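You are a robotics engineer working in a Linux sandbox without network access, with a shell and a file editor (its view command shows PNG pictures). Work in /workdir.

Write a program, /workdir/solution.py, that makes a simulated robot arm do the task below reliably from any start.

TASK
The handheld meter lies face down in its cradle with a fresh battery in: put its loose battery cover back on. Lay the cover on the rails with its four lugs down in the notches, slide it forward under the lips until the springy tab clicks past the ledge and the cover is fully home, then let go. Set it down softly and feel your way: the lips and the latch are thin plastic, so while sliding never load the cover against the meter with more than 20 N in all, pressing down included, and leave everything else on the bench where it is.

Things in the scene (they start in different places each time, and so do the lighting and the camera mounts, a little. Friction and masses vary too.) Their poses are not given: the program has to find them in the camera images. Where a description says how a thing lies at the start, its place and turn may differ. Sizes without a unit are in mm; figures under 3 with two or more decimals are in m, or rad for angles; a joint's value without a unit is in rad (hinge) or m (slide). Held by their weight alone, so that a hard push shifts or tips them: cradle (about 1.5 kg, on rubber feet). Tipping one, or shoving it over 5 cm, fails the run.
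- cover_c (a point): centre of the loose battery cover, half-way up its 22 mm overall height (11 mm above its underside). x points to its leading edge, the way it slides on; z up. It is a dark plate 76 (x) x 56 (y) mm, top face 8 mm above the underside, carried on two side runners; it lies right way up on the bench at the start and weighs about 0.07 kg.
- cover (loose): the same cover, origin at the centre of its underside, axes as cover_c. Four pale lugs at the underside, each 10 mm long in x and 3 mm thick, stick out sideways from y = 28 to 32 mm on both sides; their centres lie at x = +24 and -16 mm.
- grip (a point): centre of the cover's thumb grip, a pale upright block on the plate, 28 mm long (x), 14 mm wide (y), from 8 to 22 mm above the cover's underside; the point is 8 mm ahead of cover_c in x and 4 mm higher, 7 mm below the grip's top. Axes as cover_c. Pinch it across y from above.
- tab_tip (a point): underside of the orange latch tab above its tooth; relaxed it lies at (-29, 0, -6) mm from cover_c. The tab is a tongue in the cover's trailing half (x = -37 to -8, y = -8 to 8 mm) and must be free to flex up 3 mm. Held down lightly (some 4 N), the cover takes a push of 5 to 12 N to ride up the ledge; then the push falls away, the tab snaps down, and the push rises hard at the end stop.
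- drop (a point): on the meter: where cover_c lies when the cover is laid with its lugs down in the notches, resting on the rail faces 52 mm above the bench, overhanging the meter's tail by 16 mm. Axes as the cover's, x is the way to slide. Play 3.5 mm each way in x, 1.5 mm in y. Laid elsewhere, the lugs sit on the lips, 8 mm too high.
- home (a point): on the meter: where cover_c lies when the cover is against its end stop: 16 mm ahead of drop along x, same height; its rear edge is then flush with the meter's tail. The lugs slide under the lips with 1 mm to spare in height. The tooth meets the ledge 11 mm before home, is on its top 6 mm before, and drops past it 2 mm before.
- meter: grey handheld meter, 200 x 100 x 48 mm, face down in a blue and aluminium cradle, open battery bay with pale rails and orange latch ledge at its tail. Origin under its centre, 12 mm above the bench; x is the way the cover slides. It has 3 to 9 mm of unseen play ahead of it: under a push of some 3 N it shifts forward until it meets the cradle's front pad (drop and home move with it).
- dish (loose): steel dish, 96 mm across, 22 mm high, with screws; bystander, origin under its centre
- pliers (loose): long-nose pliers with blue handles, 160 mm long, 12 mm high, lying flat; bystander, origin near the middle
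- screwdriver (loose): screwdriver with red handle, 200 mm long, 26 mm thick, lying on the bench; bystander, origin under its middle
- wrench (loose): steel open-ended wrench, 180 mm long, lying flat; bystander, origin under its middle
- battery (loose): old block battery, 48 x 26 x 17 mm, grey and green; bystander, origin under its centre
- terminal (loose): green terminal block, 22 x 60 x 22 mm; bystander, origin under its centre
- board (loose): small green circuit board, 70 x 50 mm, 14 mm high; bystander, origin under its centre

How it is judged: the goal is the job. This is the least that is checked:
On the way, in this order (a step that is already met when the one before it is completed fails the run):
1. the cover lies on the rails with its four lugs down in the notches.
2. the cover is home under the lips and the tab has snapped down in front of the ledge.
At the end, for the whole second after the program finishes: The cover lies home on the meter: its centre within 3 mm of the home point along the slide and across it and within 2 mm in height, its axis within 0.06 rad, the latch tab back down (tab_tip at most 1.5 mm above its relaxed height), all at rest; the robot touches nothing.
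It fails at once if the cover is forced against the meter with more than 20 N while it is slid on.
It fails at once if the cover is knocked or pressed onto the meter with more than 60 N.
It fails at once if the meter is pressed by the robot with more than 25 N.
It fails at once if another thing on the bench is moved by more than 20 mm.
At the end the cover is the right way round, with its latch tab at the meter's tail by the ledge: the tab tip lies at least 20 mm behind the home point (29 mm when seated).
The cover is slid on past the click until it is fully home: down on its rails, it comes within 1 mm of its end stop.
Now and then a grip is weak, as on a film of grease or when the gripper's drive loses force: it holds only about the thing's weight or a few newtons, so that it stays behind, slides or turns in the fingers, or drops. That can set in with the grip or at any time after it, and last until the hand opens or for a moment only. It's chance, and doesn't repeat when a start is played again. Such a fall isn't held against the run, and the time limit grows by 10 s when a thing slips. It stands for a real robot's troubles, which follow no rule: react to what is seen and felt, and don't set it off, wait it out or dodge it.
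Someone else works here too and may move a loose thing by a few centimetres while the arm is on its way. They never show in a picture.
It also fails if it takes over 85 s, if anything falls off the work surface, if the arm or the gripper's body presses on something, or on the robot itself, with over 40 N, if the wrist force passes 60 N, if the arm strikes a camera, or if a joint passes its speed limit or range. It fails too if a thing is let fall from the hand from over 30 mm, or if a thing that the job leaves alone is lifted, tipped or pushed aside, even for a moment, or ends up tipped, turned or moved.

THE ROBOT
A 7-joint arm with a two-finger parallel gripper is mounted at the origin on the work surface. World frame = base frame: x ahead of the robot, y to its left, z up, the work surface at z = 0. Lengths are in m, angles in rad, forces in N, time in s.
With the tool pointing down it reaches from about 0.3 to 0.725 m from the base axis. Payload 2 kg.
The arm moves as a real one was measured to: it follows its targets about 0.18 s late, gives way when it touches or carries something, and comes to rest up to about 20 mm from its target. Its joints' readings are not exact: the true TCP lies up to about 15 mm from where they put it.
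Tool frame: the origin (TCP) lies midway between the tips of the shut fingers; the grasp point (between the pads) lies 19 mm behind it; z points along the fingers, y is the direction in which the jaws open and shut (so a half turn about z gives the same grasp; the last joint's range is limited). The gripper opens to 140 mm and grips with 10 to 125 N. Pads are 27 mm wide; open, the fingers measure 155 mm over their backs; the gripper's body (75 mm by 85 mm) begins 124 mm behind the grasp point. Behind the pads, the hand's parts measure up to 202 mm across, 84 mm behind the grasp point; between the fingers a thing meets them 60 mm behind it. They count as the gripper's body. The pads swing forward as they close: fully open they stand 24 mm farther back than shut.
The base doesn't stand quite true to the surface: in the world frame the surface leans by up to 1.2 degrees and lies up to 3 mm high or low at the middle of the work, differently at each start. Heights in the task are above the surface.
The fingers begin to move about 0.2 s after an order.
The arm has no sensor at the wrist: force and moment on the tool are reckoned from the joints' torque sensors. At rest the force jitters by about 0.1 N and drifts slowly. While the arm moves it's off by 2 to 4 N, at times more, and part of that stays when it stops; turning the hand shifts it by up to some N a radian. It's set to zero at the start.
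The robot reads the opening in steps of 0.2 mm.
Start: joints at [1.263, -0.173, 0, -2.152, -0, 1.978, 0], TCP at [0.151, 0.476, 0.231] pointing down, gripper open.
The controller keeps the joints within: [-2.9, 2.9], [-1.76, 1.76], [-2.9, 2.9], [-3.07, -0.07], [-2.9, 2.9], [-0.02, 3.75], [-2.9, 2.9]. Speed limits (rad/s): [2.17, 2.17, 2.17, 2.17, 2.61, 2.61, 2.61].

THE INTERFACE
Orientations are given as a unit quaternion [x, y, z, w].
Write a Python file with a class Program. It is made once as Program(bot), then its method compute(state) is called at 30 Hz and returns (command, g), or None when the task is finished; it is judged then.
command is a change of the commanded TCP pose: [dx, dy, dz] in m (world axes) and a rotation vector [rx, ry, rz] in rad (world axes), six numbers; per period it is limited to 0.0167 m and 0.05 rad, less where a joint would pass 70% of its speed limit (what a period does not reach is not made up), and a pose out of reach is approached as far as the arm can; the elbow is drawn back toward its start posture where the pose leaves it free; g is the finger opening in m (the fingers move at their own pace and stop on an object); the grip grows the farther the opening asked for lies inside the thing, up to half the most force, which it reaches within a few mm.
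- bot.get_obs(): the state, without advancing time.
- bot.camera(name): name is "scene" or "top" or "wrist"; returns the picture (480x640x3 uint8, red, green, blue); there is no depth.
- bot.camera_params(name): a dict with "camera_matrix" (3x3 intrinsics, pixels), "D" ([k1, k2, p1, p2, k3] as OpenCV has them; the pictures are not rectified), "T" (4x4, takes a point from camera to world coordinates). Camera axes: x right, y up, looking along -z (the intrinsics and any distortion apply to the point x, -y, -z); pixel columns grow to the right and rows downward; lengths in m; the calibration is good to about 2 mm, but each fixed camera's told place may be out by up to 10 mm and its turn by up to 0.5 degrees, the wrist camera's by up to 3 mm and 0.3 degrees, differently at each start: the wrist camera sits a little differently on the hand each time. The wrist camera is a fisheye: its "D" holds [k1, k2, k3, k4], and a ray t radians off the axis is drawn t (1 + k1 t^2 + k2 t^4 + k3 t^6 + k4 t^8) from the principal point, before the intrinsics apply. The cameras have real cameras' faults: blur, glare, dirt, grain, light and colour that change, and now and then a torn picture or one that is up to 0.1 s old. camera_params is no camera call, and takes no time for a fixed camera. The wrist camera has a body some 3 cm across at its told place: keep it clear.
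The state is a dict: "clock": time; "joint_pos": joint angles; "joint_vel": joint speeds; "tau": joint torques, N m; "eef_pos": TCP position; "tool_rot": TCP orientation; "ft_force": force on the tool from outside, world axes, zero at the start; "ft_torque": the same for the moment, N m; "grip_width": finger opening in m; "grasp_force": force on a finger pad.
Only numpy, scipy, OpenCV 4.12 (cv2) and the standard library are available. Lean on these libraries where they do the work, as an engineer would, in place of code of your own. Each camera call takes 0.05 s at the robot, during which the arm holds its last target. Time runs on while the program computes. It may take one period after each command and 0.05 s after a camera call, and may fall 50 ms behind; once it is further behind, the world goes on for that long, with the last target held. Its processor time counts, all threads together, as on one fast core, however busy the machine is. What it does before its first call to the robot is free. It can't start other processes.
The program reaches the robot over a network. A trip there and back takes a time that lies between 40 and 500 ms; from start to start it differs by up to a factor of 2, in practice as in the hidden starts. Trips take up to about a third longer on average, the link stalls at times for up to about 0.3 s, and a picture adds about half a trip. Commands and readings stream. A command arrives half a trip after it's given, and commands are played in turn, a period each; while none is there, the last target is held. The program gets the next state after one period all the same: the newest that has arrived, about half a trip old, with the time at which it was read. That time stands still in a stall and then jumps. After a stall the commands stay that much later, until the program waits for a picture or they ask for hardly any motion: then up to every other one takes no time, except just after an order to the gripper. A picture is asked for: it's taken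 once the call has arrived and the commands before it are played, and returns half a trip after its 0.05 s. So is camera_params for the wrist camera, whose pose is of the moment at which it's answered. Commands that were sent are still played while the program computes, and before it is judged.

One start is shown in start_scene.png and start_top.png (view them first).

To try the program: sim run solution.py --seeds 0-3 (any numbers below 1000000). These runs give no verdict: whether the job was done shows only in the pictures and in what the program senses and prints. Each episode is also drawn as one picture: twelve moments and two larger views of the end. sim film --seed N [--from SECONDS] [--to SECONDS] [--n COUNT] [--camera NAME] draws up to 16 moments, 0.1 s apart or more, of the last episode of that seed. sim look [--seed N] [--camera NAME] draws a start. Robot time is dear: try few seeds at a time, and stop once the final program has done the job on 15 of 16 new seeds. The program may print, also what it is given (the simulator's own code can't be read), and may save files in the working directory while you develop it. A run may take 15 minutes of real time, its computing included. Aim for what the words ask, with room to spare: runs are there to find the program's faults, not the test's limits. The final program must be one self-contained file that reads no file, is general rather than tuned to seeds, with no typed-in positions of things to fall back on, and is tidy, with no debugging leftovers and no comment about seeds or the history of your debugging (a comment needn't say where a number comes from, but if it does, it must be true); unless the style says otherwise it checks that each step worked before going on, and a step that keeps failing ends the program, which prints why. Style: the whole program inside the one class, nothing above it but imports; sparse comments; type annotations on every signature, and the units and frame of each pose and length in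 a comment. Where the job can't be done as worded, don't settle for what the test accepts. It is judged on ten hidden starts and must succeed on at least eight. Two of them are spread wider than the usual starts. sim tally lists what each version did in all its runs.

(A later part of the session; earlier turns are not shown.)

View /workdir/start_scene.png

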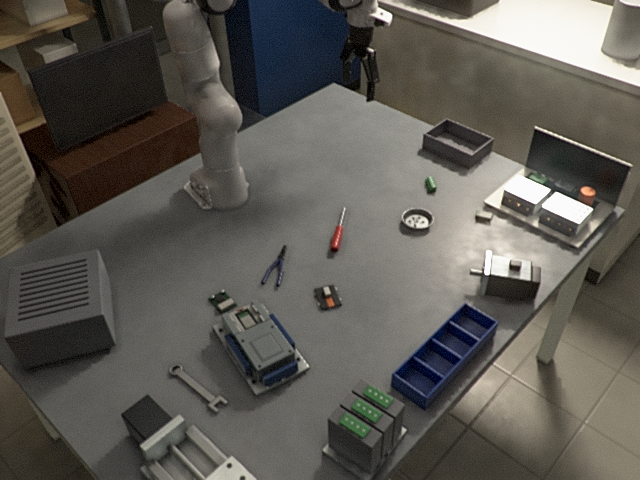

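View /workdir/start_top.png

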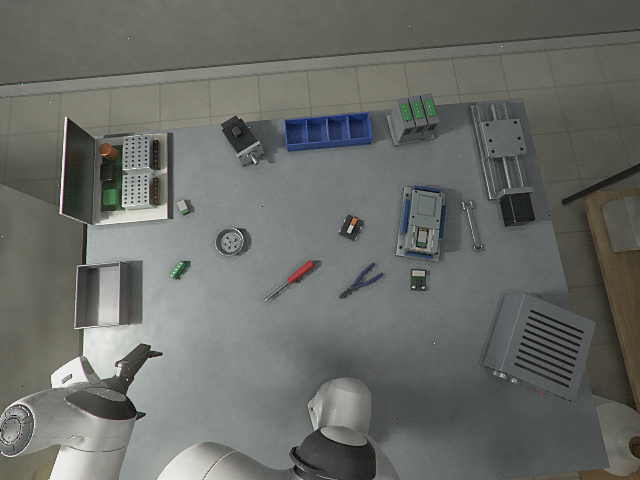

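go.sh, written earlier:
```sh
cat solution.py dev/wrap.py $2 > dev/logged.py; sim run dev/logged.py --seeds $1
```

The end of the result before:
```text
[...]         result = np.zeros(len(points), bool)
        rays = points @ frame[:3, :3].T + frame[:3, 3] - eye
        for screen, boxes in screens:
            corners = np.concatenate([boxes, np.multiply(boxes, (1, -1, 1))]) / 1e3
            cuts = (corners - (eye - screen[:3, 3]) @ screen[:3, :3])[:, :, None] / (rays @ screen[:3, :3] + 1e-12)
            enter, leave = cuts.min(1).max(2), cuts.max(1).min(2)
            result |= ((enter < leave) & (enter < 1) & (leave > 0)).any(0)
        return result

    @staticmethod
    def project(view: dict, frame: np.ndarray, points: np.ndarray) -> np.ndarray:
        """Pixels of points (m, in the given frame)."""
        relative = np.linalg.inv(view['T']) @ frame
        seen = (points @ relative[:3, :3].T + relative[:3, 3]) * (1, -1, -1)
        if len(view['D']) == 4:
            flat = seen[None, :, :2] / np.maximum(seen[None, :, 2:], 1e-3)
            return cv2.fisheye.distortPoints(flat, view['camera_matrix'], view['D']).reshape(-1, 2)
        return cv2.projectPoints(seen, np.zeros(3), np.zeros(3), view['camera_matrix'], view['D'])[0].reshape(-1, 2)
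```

```bash
cd /workdir; python3 - <<'E'
s=open('solution.py').read()
def rep(a,b):
    global s
    assert s.count(a)==1,(s.count(a),a); s=s.replace(a,b)
def block(a,b,new):
    global s
    i=s.index(a);j=s.index(b,i);s=s[:i]+new+s[j:]
rep("        spin = np.r_[0, 0, 0, 0, 0, swing - self.wrist_angle(target) + self.wrist_angle(origin)]\n","        wrist = self.wrist_angle(target) - self.wrist_angle(origin)\n        spin = np.r_[0, 0, 0, 0, 0, swing - wrist]\n")
rep("abs(spin[5]) / .85, 0.3))","abs(spin[5]) / .85, abs(wrist) / .95, 0.3))")
block("    def spot_cover(","    @staticmethod\n    def best",'''    def spot_cover(self, radius: float) -> bool:
        """Seeks the cover within this distance (m) of its last pose: on the bench, on the meter or leaning."""
        view = self.look()
        spread = (.005, .005, .01, .015, .015, .08)
        heights = [-self.RAILS]  # m, meter frame
        if np.linalg.norm(self.on_meter()[:2] - (.06, 0)) < radius + .06:
            heights += [-.023, .006]
        planes = [self.levelled(self.cover) @ self.pose((0, 0, height - self.on_meter()[2])) for height in heights]
        guess, score = self.best([self.search(view, 'cover', plane, (radius, radius), .002, np.pi) for plane in planes])
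        if score < self.LIKENESS:
            return False
        found, quality = self.fit(view, 'cover', guess, spread, 5)
        if quality < 0.6:
            tilts = [self.pose(turn=(angle * np.cos(way), angle * np.sin(way), 0))
                     for angle in (.25, .5) for way in np.arange(8) * np.pi / 4]
            leaning, leaning_quality = self.best([self.fit(view, 'cover', guess @ tilt, np.multiply(spread, 3), 5)
                                                  for tilt in tilts])
            if leaning_quality > quality + 0.1:
                found, quality = leaning, leaning_quality
        if quality > self.GOOD_FIT:
            self.cover = found
        return quality > self.GOOD_FIT

''')
open('solution.py','w').write(s)
s=open('dev/inj.py').read()
i=s.index("            y=s.meter");j=s.index("        if s.n>0")
s=s[:i]+'''            s.mode='edge'
        if s.phase=='lay' and not s.done:
            d=np.linalg.norm(s.goal[:2,3]-s.meter[:2,3])
            if d<.115: s.done=True; s.n=4; print('INJECT drop',st['clock'])
'''+s[j:]
open('dev/inj.py','w').write(s)
E
bash dev/go.sh 16-17 dev/inj.py
```

```text
seed 16: ran (29.96 s, 2.05 s of it while the program computed)
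  peaks (forces smoothed over 0.04 s; joint_speed as a share of its limit): {'wrist_N': 7.73, 'joint_speed': 0.57}; upsets: ['cover was moved 20 mm at 2.8 s']
  printed:
    [0.1] survey_meter/travel
    [6.8] find_cover/travel
    [8.7] pick/pinch/travel
    [16.6] lay
    INJECT drop 17.1083
    The cover slipped from the fingers.
    [17.7] find_cover/set_fingers
    The cover is not where it was: looking from the top.
    Giving up: the cover cannot be found lying right way up
    [27.4] 
    LOG 2712_-46
seed 17: ran (50.43 s, 0.75 s of it while the program computed)
  peaks (forces smoothed over 0.04 s; joint_speed as a share of its limit): {'wrist_N': 7.9, 'joint_speed': 0.57}
  printed:
    [0.1] survey_meter/travel
    [7.9] find_cover/travel
    [9.7] pick/pinch/travel
    [17.8] lay
    INJECT drop 18.2583
    The cover slipped from the fingers.
    [18.8] find_cover/set_fingers
    [20.7] pick/pinch/travel
    [28.5] lay
       landed True [-17.7  -0.2   0.2] tilt [ 10. -48.]
       seen True [-17.2  -0.4  -0.6] q=0.71,0.73
    [38.5] slide
    -15.1@-0.8 -11.0@0.4 -10.5@1.6 -9.9@3.3 -8.8@4.2 -6.5@4.5 -5.8@2.7 -0.2@3.5 -0.0@4.3 -0.0@5.8 0.0@7.1 [45.9] let_go/ease_off
       seen True [ 0.3 -0.1 -0.7] q=0.58,0.87
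    The cover is home.
    [48.7] 
    LOG 2899_26
seed 16 drawn, picture: /workdir/pics/film_20_16.png
seed 17 drawn, picture: /workdir/pics/film_20_17.png
2 run
```

```bash
cd /workdir; python3 dev/show.py 2712_-46 f | tail -22 | cut -c1-120; python3 - <<'E'
import sys; sys.path.insert(0,'dev')
from ov import *
d=pickle.load(open('data/r_2712_-46.pkl','rb'));n=len(d['views'])
save('pics/t.png',np.hstack([tile(d,i,False,3,(180,100,280,240)) for i in (n-3,n-1)]))
E
```

View /workdir/pics/t.png

```text
27.6 v9 fit cover q=0.14 [479.5 167.9 -15. ] [  29.9 -432.3 2876.6] hand [ -98.2   15.7 -110.3] [   13.2  -469.4 -3070.1
27.6 v9 fit cover q=0.20 [481.9 166.7   2.2] [ 437.  -343.7 2846.8] hand [-95.   15.2 -93.2] [  422.2  -381.3 -3101.9] s
28.1 v10 search cover q=0.64 [480.9 167.5   8.4] [  -4.6   34.1 2786.6] hand [-95.9  15.4 -87. ] [ -15.4   -3.6 3116.1] 
28.1 v10 search cover q=0.62 [357.5 119.3  33.6] [ -10.    32.9 2625.1] hand [-196.   -70.5  -59. ] [ -14.6   -6.  2954.
28.1 v10 search cover q=0.63 [370.6 122.8  63.1] [  -6.8   33.7 2720.8] hand [-183.7  -63.2  -29.9] [ -15.1   -4.6 3050.
28.1 v10 fit cover q=0.18 [479.3 165.9  20.3] [   2.8   31.7 2790.5] hand [-96.4  13.2 -75.1] [  -8.2   -5.9 3120. ] spo
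28.1 v10 fit cover q=0.16 [479.3 167.4   4.5] [ 339.8   -6.4 2854.1] hand [-97.5  14.8 -90.8] [  326.5   -43.3 -3099.1] 
28.1 v10 fit cover q=0.18 [481.1 166.   21.4] [ 248.2  206.7 2931.3] hand [-94.7  13.9 -74. ] [  231.9   171.  -3025.3] 
28.1 v10 fit cover q=0.12 [480.  166.8  15.3] [ -43.1  239.8 2758.2] hand [-96.2  14.4 -80.1] [ -53.1  201.8 3085.7] spo
28.1 v10 fit cover q=0.12 [480.1 167.1  14. ] [-104.9  167.9 2743.8] hand [-96.3  14.7 -81.4] [-114.1  129.8 3072.1] spo
28.1 v10 fit cover q=0.17 [480.3 166.4  16. ] [-213.1   60.4 2804. ] hand [-95.8  14.1 -79.4] [-224.5   22.9 3133.2] spo
28.1 v10 fit cover q=0.16 [479.7 166.   12.5] [-179.5 -106.  2838.3] hand [-96.4  13.5 -82.8] [ -192.4  -143.  -3113.6] 
28.1 v10 fit cover q=0.15 [478.6 165.5  14.1] [  47.1 -195.4 2810.1] hand [-97.2  12.8 -81.3] [   35.1  -232.8 -3140.9] 
28.1 v10 fit cover q=0.14 [478.1 165.9  12. ] [ 226.7 -152.5 2785.9] hand [-97.9  13.  -83.3] [ 215.7 -190.1 3117.4] spo
28.1 v10 fit cover q=0.19 [479.7 165.3  18.4] [ 574.5   26.5 2839.8] hand [-95.9  12.8 -77. ] [  561.7   -10.5 -3113.9] 
28.1 v10 fit cover q=0.15 [480.6 165.2   7.3] [ 452.6  290.1 2823.8] hand [-95.4  13.1 -88.2] [  440.    252.8 -3133.1] 
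28.1 v10 fit cover q=0.14 [482.4 165.3  10.7] [ -30.   462.4 2740.8] hand [-93.7  13.8 -84.8] [ -39.9  424.2 3066.1] spo
28.1 v10 fit cover q=0.15 [482.9 169.1  31.7] [-417.7  311.9 2742.9] hand [-93.7  17.3 -63.7] [-427.2  273.7 3069.8] spo
28.1 v10 fit cover q=0.14 [482.6 171.2   6.7] [-532.7   25.8 2826.8] hand [-95.5  19.5 -88.6] [ -545.1   -11.4 -3126.8] 
28.1 v10 fit cover q=0.14 [480.6 168.1  18. ] [-412.9 -259.  2867.9] hand [-96.   15.7 -77.4] [ -427.4  -295.7 -3081.6] 
28.1 v10 fit cover q=0.16 [481.4 165.   10.7] [ -35.5 -424.4 2824.9] hand [-94.5  13.2 -84.7] [  -49.2  -461.6 -3122.8] 
28.1 v10 fit cover q=0.16 [480.  166.3  22.2] [ 436.2 -301.2 2760.7] hand [-95.9  13.8 -73.2] [ 425.8 -339.2 3093.6] spo
```

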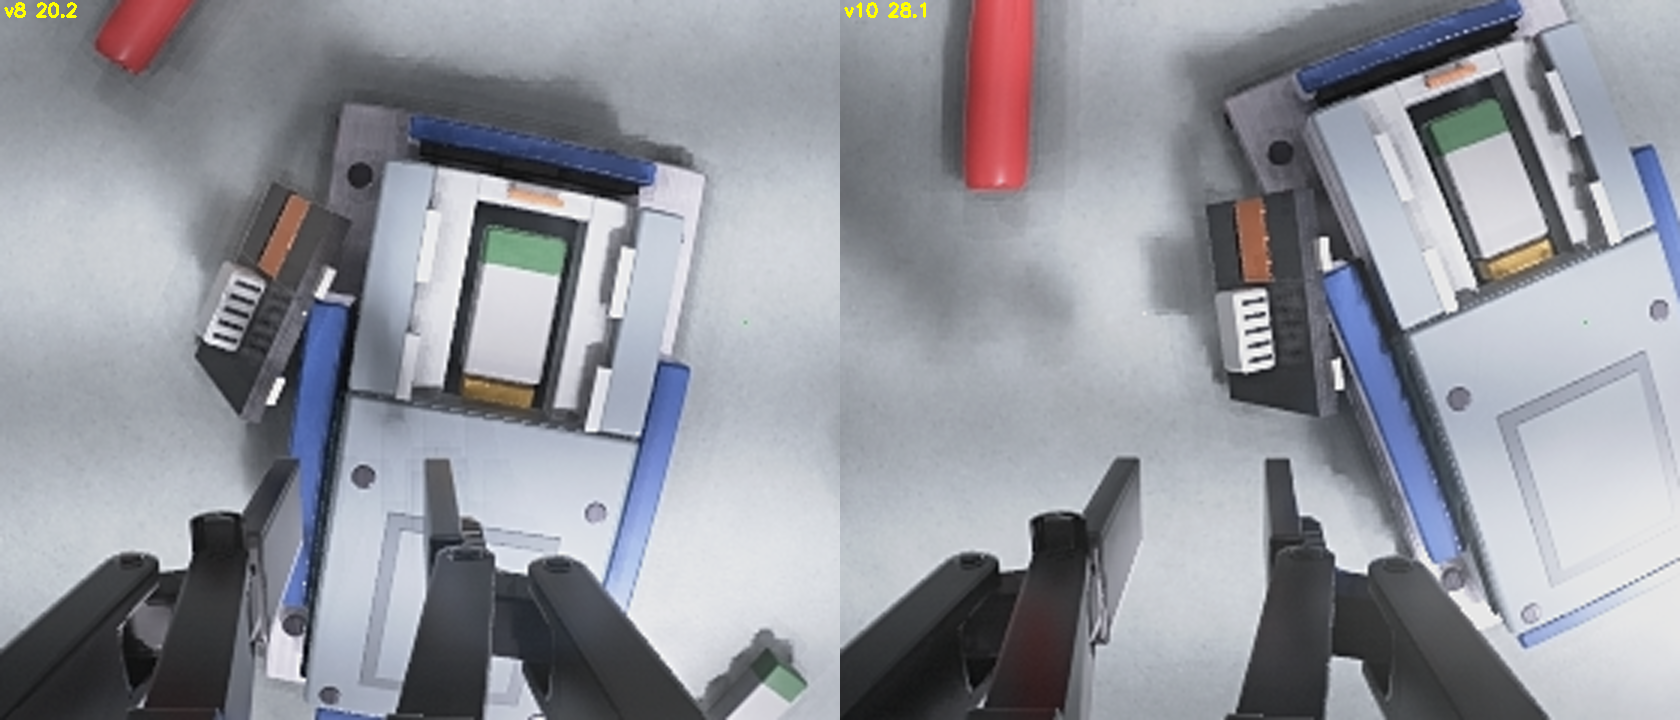

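```bash
cd /workdir; python3 - <<'E'
s=open('solution.py').read()
def rep(a,b):
    global s
    assert s.count(a)==1,(s.count(a),a); s=s.replace(a,b)
def block(a,b,new):
    global s
    i=s.index(a);j=s.index(b,i);s=s[:i]+new+s[j:]
block("    def spot_cover(","    @staticmethod\n    def best",'''    def spot_cover(self, radius: float) -> bool:
        """Seeks the cover within this distance (m) of its last pose, on the bench and on the meter."""
        view = self.look()
        heights = [-self.RAILS]  # m, meter frame
        if np.linalg.norm(self.on_meter()[:2] - (.06, 0)) < radius + .06:
            heights.append(.006)
        planes = [self.levelled(self.cover) @ self.pose((0, 0, z - self.on_meter()[2])) for z in heights]
        guess, score = self.best([self.search(view, 'cover', plane, (radius, radius), .002, np.pi)
                                  for plane in planes])
        found, quality = self.fit(view, 'cover', guess, (.005, .005, .01, .015, .015, .08), 5)
        seen = score > self.LIKENESS and quality > self.GOOD_FIT
        if seen:
            self.cover = found
        return seen

''')
rep("the cover cannot be found lying right way up","the cover is not found lying flat and right way up")
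rep('''    Units are m, rad, N and s unless marked mm. A pose is a 4x4 matrix into the world frame as the
    joint readings give it; a twist is a shift and a rotation vector in world axes.
''','''    Units are m, rad, N and s unless marked otherwise. A pose is a 4x4 matrix (m) into the world frame,
    as the joint readings give it, unless another frame is named. A twist is a shift (m) and a rotation
    vector (rad) in world axes.
''')
rep("# twist\n    WRIST","# twist, world\n    WRIST")
rep("self.start = self.hand()  # pose\n","self.start = self.hand()  # hand pose, world\n")
rep("# pose last commanded","# hand pose last commanded, world")
rep("# pose the hand should have","# pose the hand should have, world")
rep("np.eye(4)  # poses\n","np.eye(4)  # poses, world\n")
rep("        self.opening = self.WIDE\n","        self.opening = self.WIDE  # m, as ordered\n")
rep("  # of the ground the arm can reach","  # world, of the area to search")
rep("        rest, taken = self.goal, self.held\n","        rest, taken = self.goal, self.held  # poses: hand in world, cover in hand\n")
rep("in ((.016, .025, 1.0), (.013, .015, 2.5)):","in ((.016, .025, 1.0), (.013, .015, 2.5)):  # m over the rails, m/s, s")
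rep("        gap, push, down, unseen = -self.on_meter()[0], 0.0, self.HOLD_DOWN, 0\n","        gap = -self.on_meter()[0]  # m short of home; strides and slip are m along the meter's x too\n        push, down, unseen = 0.0, self.HOLD_DOWN, 0\n")
rep("                if push > (8 if gap > .0118 else self.PUSH_LIMIT):\n","                # Short of the ledge only a lug caught on a lip can resist.\n                if push > (8 if gap > .0118 else self.PUSH_LIMIT):\n")
rep('''            near = np.all(np.abs(error[:3] @ self.goal[:3, :3]) < distance * np.array([2, 1, 2]))
            calm = calm + 1 if near and np.all(np.abs(error[3:] @ self.goal[:3, :3]) < angle * np.array([1, 2, 1])) else 0
''','''            near = np.abs(error.reshape(2, 3) @ self.goal[:3, :3]) < allowed
            calm = calm + 1 if near.all() else 0
''')
rep('''        """Servos until the hand is this near (m, rad) its goal; x and z may be out by twice as much."""
        calm = 0
''','''        """Servos for at most patience (s), until the hand is this near its goal (m sideways, rad of roll and yaw)."""
        allowed = (2 * distance, distance, 2 * distance), (angle, 2 * angle, angle)  # hand frame
        calm = 0
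''')
rep('''            self.goal = self.shifted(origin, np.r_[self.meter[:3, 2] * height * share ** 2 * (3 - 2 * share), 0, 0, 0])
''','''            lift = height * share ** 2 * (3 - 2 * share)
            self.goal = self.shifted(origin, np.r_[self.meter[:3, 2] * lift, 0, 0, 0])
''')
rep("            for self.opening in np.linspace(.018, .009, 12):  # slowly: a snap would knock the cover aside\n","            for opening in np.linspace(.018, .009, 12):  # m; slowly, as a snap would knock the cover aside\n                self.opening = opening\n")
open('solution.py','w').write(s)
E
awk 'length>120' solution.py; sed -n 255,545p solution.py
```

```text
        if self.holding():
            yield from self.glide(self.shifted(rest, np.array([0, 0, .002, 0, 0, 0])), .05)
            yield from self.wait(0.3)
        return False

    def lay(self) -> Steps:
        """Carries the cover to the notches, sets it down and lets it settle flat on the rails."""
        for command in self.travel(self.placing(.03)):
            yield command
            if not self.holding():
                return self.lost()
            self.cover = self.hand() @ self.held
        for retry in (False, True):
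            if retry:
                print('The lugs are on the lips: lifting to aim again.')
                yield from self.rise(.012)
                yield from self.wait(0.4)
            for height, speed, patience in ((.016, .025, 1.0), (.013, .015, 2.5)):  # m over the rails, m/s, s
                if not self.holding():
                    return self.lost()
                if not self.see_held((.002, self.KNOWN, .0002, self.KNOWN, .002, self.KNOWN)):
                    print('The cover has turned in the fingers.')
                # The cover hides most of the edges that tell x and heading: those stay as surveyed.
                if not self.see_meter((self.KNOWN, .001, .001, self.KNOWN, self.KNOWN, self.KNOWN), 3):
                    print('The meter is hard to make out: going by the survey.')
                yield from self.glide(self.placing(height), speed)
                yield from self.settle(.0005, .006, patience)
            yield from self.touch_down(.024)
            if not self.holding():
                return self.lost()
            self.cover = self.hand() @ self.held
            if self.in_bay():
                break
        yield from self.set_fingers(self.LOOSE)
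        if not (self.see_both(self.hand() @ self.held) and self.in_bay()):
            print('The lugs are not down in the notches.')
            return False
        return (yield from self.shut())

    def lost(self) -> bool:
        print('The cover slipped from the fingers.')
        self.cover = self.levelled(self.cover)
        self.cover[2, 3] = self.meter[2, 3] - self.RAILS
        return False

    def slide(self) -> Steps:
        """Pushes the cover home in short steps, with a look and a feel after each."""
        ahead, across, up = self.meter[:3, :3].T
        self.take_hold()
        gap = -self.on_meter()[0]  # m short of home; strides and slip are m along the meter's x too
        push, down, unseen = 0.0, self.HOLD_DOWN, 0
        for _ in range(30):
            line = self.placing(0.0) if gap > .004 else self.hand()  # once latched it finds its own line
            aside = np.clip((line - self.goal)[:3, 3] @ across, -.001, .001)
            stride = 0.0 if unseen or (gap < .0015 and push > 9) else .0035 if push < 9 else .002
            for _ in range(12):
                felt = self.state['ft_force'] - self.tare
                down = np.clip(down + (self.HOLD_DOWN - felt @ up) / self.RATE, 0, 7)
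                if -felt @ ahead < self.PUSH_LIMIT + 1 and self.firm():
                    self.goal = self.shifted(self.goal, np.r_[(stride * ahead + aside * across) / 12, 0, 0, 0])
                yield self.servo(down=down, ahead=ahead)
            unseen = 0 if self.see_both(self.hand() @ self.held) else unseen + 1
            slip = (self.hand() @ self.held - self.cover)[:3, 3] @ ahead
            if unseen > 1 or (not unseen and slip > .003):
                print('The cover is not following the fingers.')
                return False
            if not self.firm():
                print('The grip has gone weak.')
                yield from self.ease_off()
                yield from self.set_fingers(self.LOOSE)
                if not (yield from self.shut()):
                    return False
                self.take_hold()
                gap, push = -self.on_meter()[0], 0.0
            elif not unseen:
                push = self.push(ahead)
                moved, gap = gap + self.on_meter()[0], -self.on_meter()[0]
                if moved < .0005 and (gap < .0015 and push > 6.5 or gap < .0025 and push > 13):
                    return True
                # Short of the ledge only a lug caught on a lip can resist.
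                if push > (8 if gap > .0118 else self.PUSH_LIMIT):
                    print(f'The cover sticks {gap * 1e3:.1f} mm before home.')
                    self.meter = self.meter @ self.pose(turn=(self.rock, 0, 0))
                    self.rock = -np.sign(self.rock) * (abs(self.rock) + .012)
                    return False
        return False

    def take_hold(self) -> None:
        """Notes how the hand and the pinched cover stand before a push."""
        self.goal = self.hand()
        self.past.extend([self.goal] * self.LAG)
        self.see_both(self.cover)
        self.held = np.linalg.inv(self.hand()) @ self.cover

    def ease_off(self) -> Steps:
        """Takes the push off the cover."""
        ahead = self.meter[:3, 0]
        back = min((self.hand()[:3, 3] - self.goal[:3, 3]) @ ahead + .002, 0)
        for period in range(15 + self.LAG):
            if period < 15:
                self.goal = self.shifted(self.goal, np.r_[back / 15 * ahead, 0, 0, 0])
            yield self.servo(down=1.0, ahead=ahead)

    def let_go(self) -> Steps:
        yield from self.ease_off()
        yield from self.set_fingers(self.OPEN)
        yield from self.rise(.028)
        yield from self.come_to_rest()

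    def holding(self) -> bool:
        return self.state['grip_width'] > .0075

    def firm(self) -> bool:
        return self.holding() and self.state['grasp_force'] > self.FIRM

    def unmoved(self, taken: np.ndarray) -> bool:
        """Whether the cover still has about the given pose in the hand frame."""
        change = self.twist(self.held, taken)
        return np.linalg.norm(change[:3]) < .004 and np.linalg.norm(change[3:]) < .08

    def on_meter(self) -> np.ndarray:
        """The cover's place in the meter frame, m."""
        return (np.linalg.inv(self.meter) @ self.cover)[:3, 3]

    def in_bay(self) -> bool:
        """Whether the cover is down on the rails, anywhere from the notches to home."""
        x, y, z = self.on_meter()
        return (self.DROP - .005 < x < .003 and abs(y) < .0025 and abs(z) < .0042
                and abs(self.twist(self.cover, self.meter)[5]) < .08)

    def over(self, frame: np.ndarray, place: Sequence[float]) -> np.ndarray:
        """Hand pose pointing down at a place (m) in the given frame, as square to it as the wrist allows."""
        target = frame @ self.pose(place, (np.pi, 0, 0))
        angles = self.wrist_angle(target) + np.array([-2, 0, 2]) * np.pi
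        excess = angles - np.clip(angles, -self.WRIST_RANGE, self.WRIST_RANGE)
        choice = np.argmin(np.abs(excess) + .04 * np.abs(angles - self.wrist_angle(self.goal)))
        return self.shifted(target, np.r_[0, 0, 0, frame[:3, 2] * excess[choice]])

    def viewpoint(self, frame: np.ndarray, place: Sequence[float]) -> np.ndarray:
        """As over, but drawn to within easy reach."""
        target = self.over(frame, place)
        radius = np.linalg.norm(target[:2, 3])
        target[:2, 3] *= np.clip(radius, *self.REACH) / radius
        return target

    def placing(self, height: float) -> np.ndarray:
        """Hand pose, square to the rails, that holds the cover this high (m) over the notches."""
        return self.meter @ self.pose((self.DROP - self.CREEP, 0, height), (np.pi, 0, 0)) @ self.pose(-self.held[:3, 3])

    def levelled(self, frame: np.ndarray) -> np.ndarray:
        """The pose with its z axis turned square to the bench, which the meter shows."""
        return self.shifted(frame, np.r_[0, 0, 0, np.cross(frame[:3, 2], self.meter[:3, 2])])

    # Motion

    def servo(self, learn: bool = True, down: Optional[float] = None, ahead: Optional[np.ndarray] = None,
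              feel: bool = False) -> np.ndarray:
        """One command toward the goal, with the arm's sag and joint friction made up for.

        down: press with this force (N). ahead: world direction in which the hand is left springy.
        feel: leave it springy in height.
        """
        jacobian = self.jacobian()
        give = self.give(jacobian)
        error = self.twist(self.past[0], self.hand()) * learn
        speed = self.twist(self.goal, self.past[-1]) * self.RATE
        self.past.append(self.goal)
        offset = np.zeros(6)
        up = np.r_[self.meter[:3, 2], 0, 0, 0]
        if feel or down is not None:
            error -= up * (error @ up)
            offset -= give @ jacobian.T @ up * (down or 0)
        if ahead is not None:
            # A push would tip the hand: command the bend that leaves a pure force instead.
            along = np.r_[ahead, 0, 0, 0]
            bend = give @ jacobian.T @ along
            offset += (bend / (bend @ along) - along) * (error @ along)
            error -= along * (error @ along)
        self.trim = np.clip(self.trim + error * self.TRIM_GAIN / self.RATE, -self.TRIM_LIMIT, self.TRIM_LIMIT)
        wanted = np.linalg.pinv(jacobian) @ (error + 0.4 * speed)
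        self.help += 0.3 * (np.clip(wanted / self.JOINT_SLACK, -1, 1) - self.help)
        target = self.shifted(self.goal, self.trim + offset + give @ (self.FRICTION * self.help))
        command = self.twist(target, self.sent)
        command /= max(1, np.linalg.norm(command[:3]) / .016, np.linalg.norm(command[3:]) / .048)
        self.sent = self.shifted(self.sent, command)
        return command

    def give(self, jacobian: np.ndarray) -> np.ndarray:
        """Twist of the hand per joint torque (N m)."""
        return jacobian @ np.linalg.inv(self.JOINT_SPRING + jacobian.T @ self.TOOL_SPRING @ jacobian)

    def push(self, ahead: np.ndarray) -> float:
        """Force (N) along a world direction: the mean of what is felt and what the arm's spring implies."""
        jacobian = self.jacobian()
        spring = (self.goal[:3, 3] - self.hand()[:3, 3]) @ ahead / (
            ahead @ (self.give(jacobian) @ jacobian.T)[:3, :3] @ ahead)
        return (spring + (self.tare - self.state['ft_force']) @ ahead) / 2

    def travel(self, target: np.ndarray) -> Steps:
        """A quick, smooth move to a pose, turning the way that keeps the last joint in range."""
        origin = self.goal
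        swing = np.arctan2(target[1, 3], target[0, 3]) - np.arctan2(origin[1, 3], origin[0, 3])
        wrist = self.wrist_angle(target) - self.wrist_angle(origin)
        spin = np.r_[0, 0, 0, 0, 0, swing - wrist]
        rest = self.twist(self.shifted(target, -spin), origin)
        way = np.linalg.norm(rest[:3])
        nearest = min(self.REACH[0], np.linalg.norm(origin[:2, 3]), np.linalg.norm(target[:2, 3]))
        periods = int(self.RATE * max(way / .24, np.sqrt(way * 4), abs(spin[5]) / .85, abs(wrist) / .95, 0.3))
        for share in np.linspace(0, 1, periods + 1)[1:]:
            share = share * share * (3 - 2 * share)
            self.goal = self.shifted(self.shifted(origin, rest * share), spin * share)
            self.goal[:2, 3] *= max(1, nearest / np.linalg.norm(self.goal[:2, 3]))
            yield self.servo(learn=False)
        yield from self.come_to_rest()

    def come_to_rest(self) -> Steps:
        recent = deque(maxlen=4)
        for period in range(int(self.RATE)):
            yield self.servo(learn=False)
            recent.append(self.hand())
            change = self.twist(recent[-1], recent[0])
            if period > self.LAG and np.linalg.norm(change[:3]) < .0005 and np.linalg.norm(change[3:]) < .002:
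                return

    def glide(self, target: np.ndarray, speed: float) -> Steps:
        """A short, slow move to a pose at the given speed (m/s)."""
        origin, way = self.goal, self.twist(target, self.goal)
        periods = int(self.RATE * max(np.linalg.norm(way[:3]) / speed, np.linalg.norm(way[3:]) / .2)) + 1
        for share in np.linspace(0, 1, periods + 1)[1:]:
            self.goal = self.shifted(origin, way * share)
            yield self.servo()

    def settle(self, distance: float, angle: float, patience: float) -> Steps:
        """Servos for at most patience (s), until the hand is this near its goal (m sideways, rad of roll and yaw)."""
        allowed = (2 * distance, distance, 2 * distance), (angle, 2 * angle, angle)  # hand frame
        calm = 0
        for _ in range(int(patience * self.RATE)):
            yield self.servo()
            error = self.twist(self.goal, self.hand())
            near = np.abs(error.reshape(2, 3) @ self.goal[:3, :3]) < allowed
            calm = calm + 1 if near.all() else 0
            if calm > 4:
                return

    def touch_down(self, depth: float) -> Steps:
        """Sinks slowly, by this much (m) at most, until the hand is stopped; stays pressing lightly."""
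        up = self.meter[:3, 2]
        heights, forces = deque(maxlen=7), [self.state['ft_force']]
        for period in range(int(depth / .009 * self.RATE)):
            self.goal = self.shifted(self.goal, np.r_[-up * .009 / self.RATE, 0, 0, 0])
            yield self.servo(feel=True)
            heights.append(self.state['eef_pos'] @ up)
            self.tare = np.median(forces[-25:], axis=0)
            load = (self.state['ft_force'] - self.tare) @ up
            stopped = period > self.LAG + 7 and heights[0] - heights[-1] < .0004
            behind = heights[-1] - self.goal[:3, 3] @ up
            if load > 7 or (stopped and (load > 1.5 or behind > .008)):
                self.goal = self.shifted(self.goal, np.r_[up * behind, 0, 0, 0])
                for _ in range(5):
                    yield self.servo(learn=False, down=self.HOLD_DOWN)
                return True
            if load < 1.5:
                forces.append(self.state['ft_force'])
        return False

    def rise(self, height: float) -> Steps:
        """Lifts the hand straight up (m)."""
        origin = self.goal
        periods = int(self.RATE * np.sqrt(height * 10)) + 1
        for share in np.linspace(0, 1, periods + 1)[1:]:
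            lift = height * share ** 2 * (3 - 2 * share)
            self.goal = self.shifted(origin, np.r_[self.meter[:3, 2] * lift, 0, 0, 0])
            yield self.servo(learn=False)

    def rise_to(self, level: float) -> Steps:
        """Lifts the hand to at least this world z (m)."""
        if level > self.goal[2, 3] + .002:
            yield from self.rise(level - self.goal[2, 3])

    def wait(self, seconds: float) -> Steps:
        for _ in range(int(seconds * self.RATE)):
            yield self.servo(learn=False)

    def set_fingers(self, opening: float) -> Steps:
        """Orders an opening (m) and holds the arm until the fingers have stopped."""
        self.opening = opening
        widths = deque(maxlen=5)
        for period in range(int(2 * self.RATE)):
            yield np.zeros(6)
            widths.append(self.state['grip_width'])
            if period > 14 and np.ptp(widths) < .0003:
```

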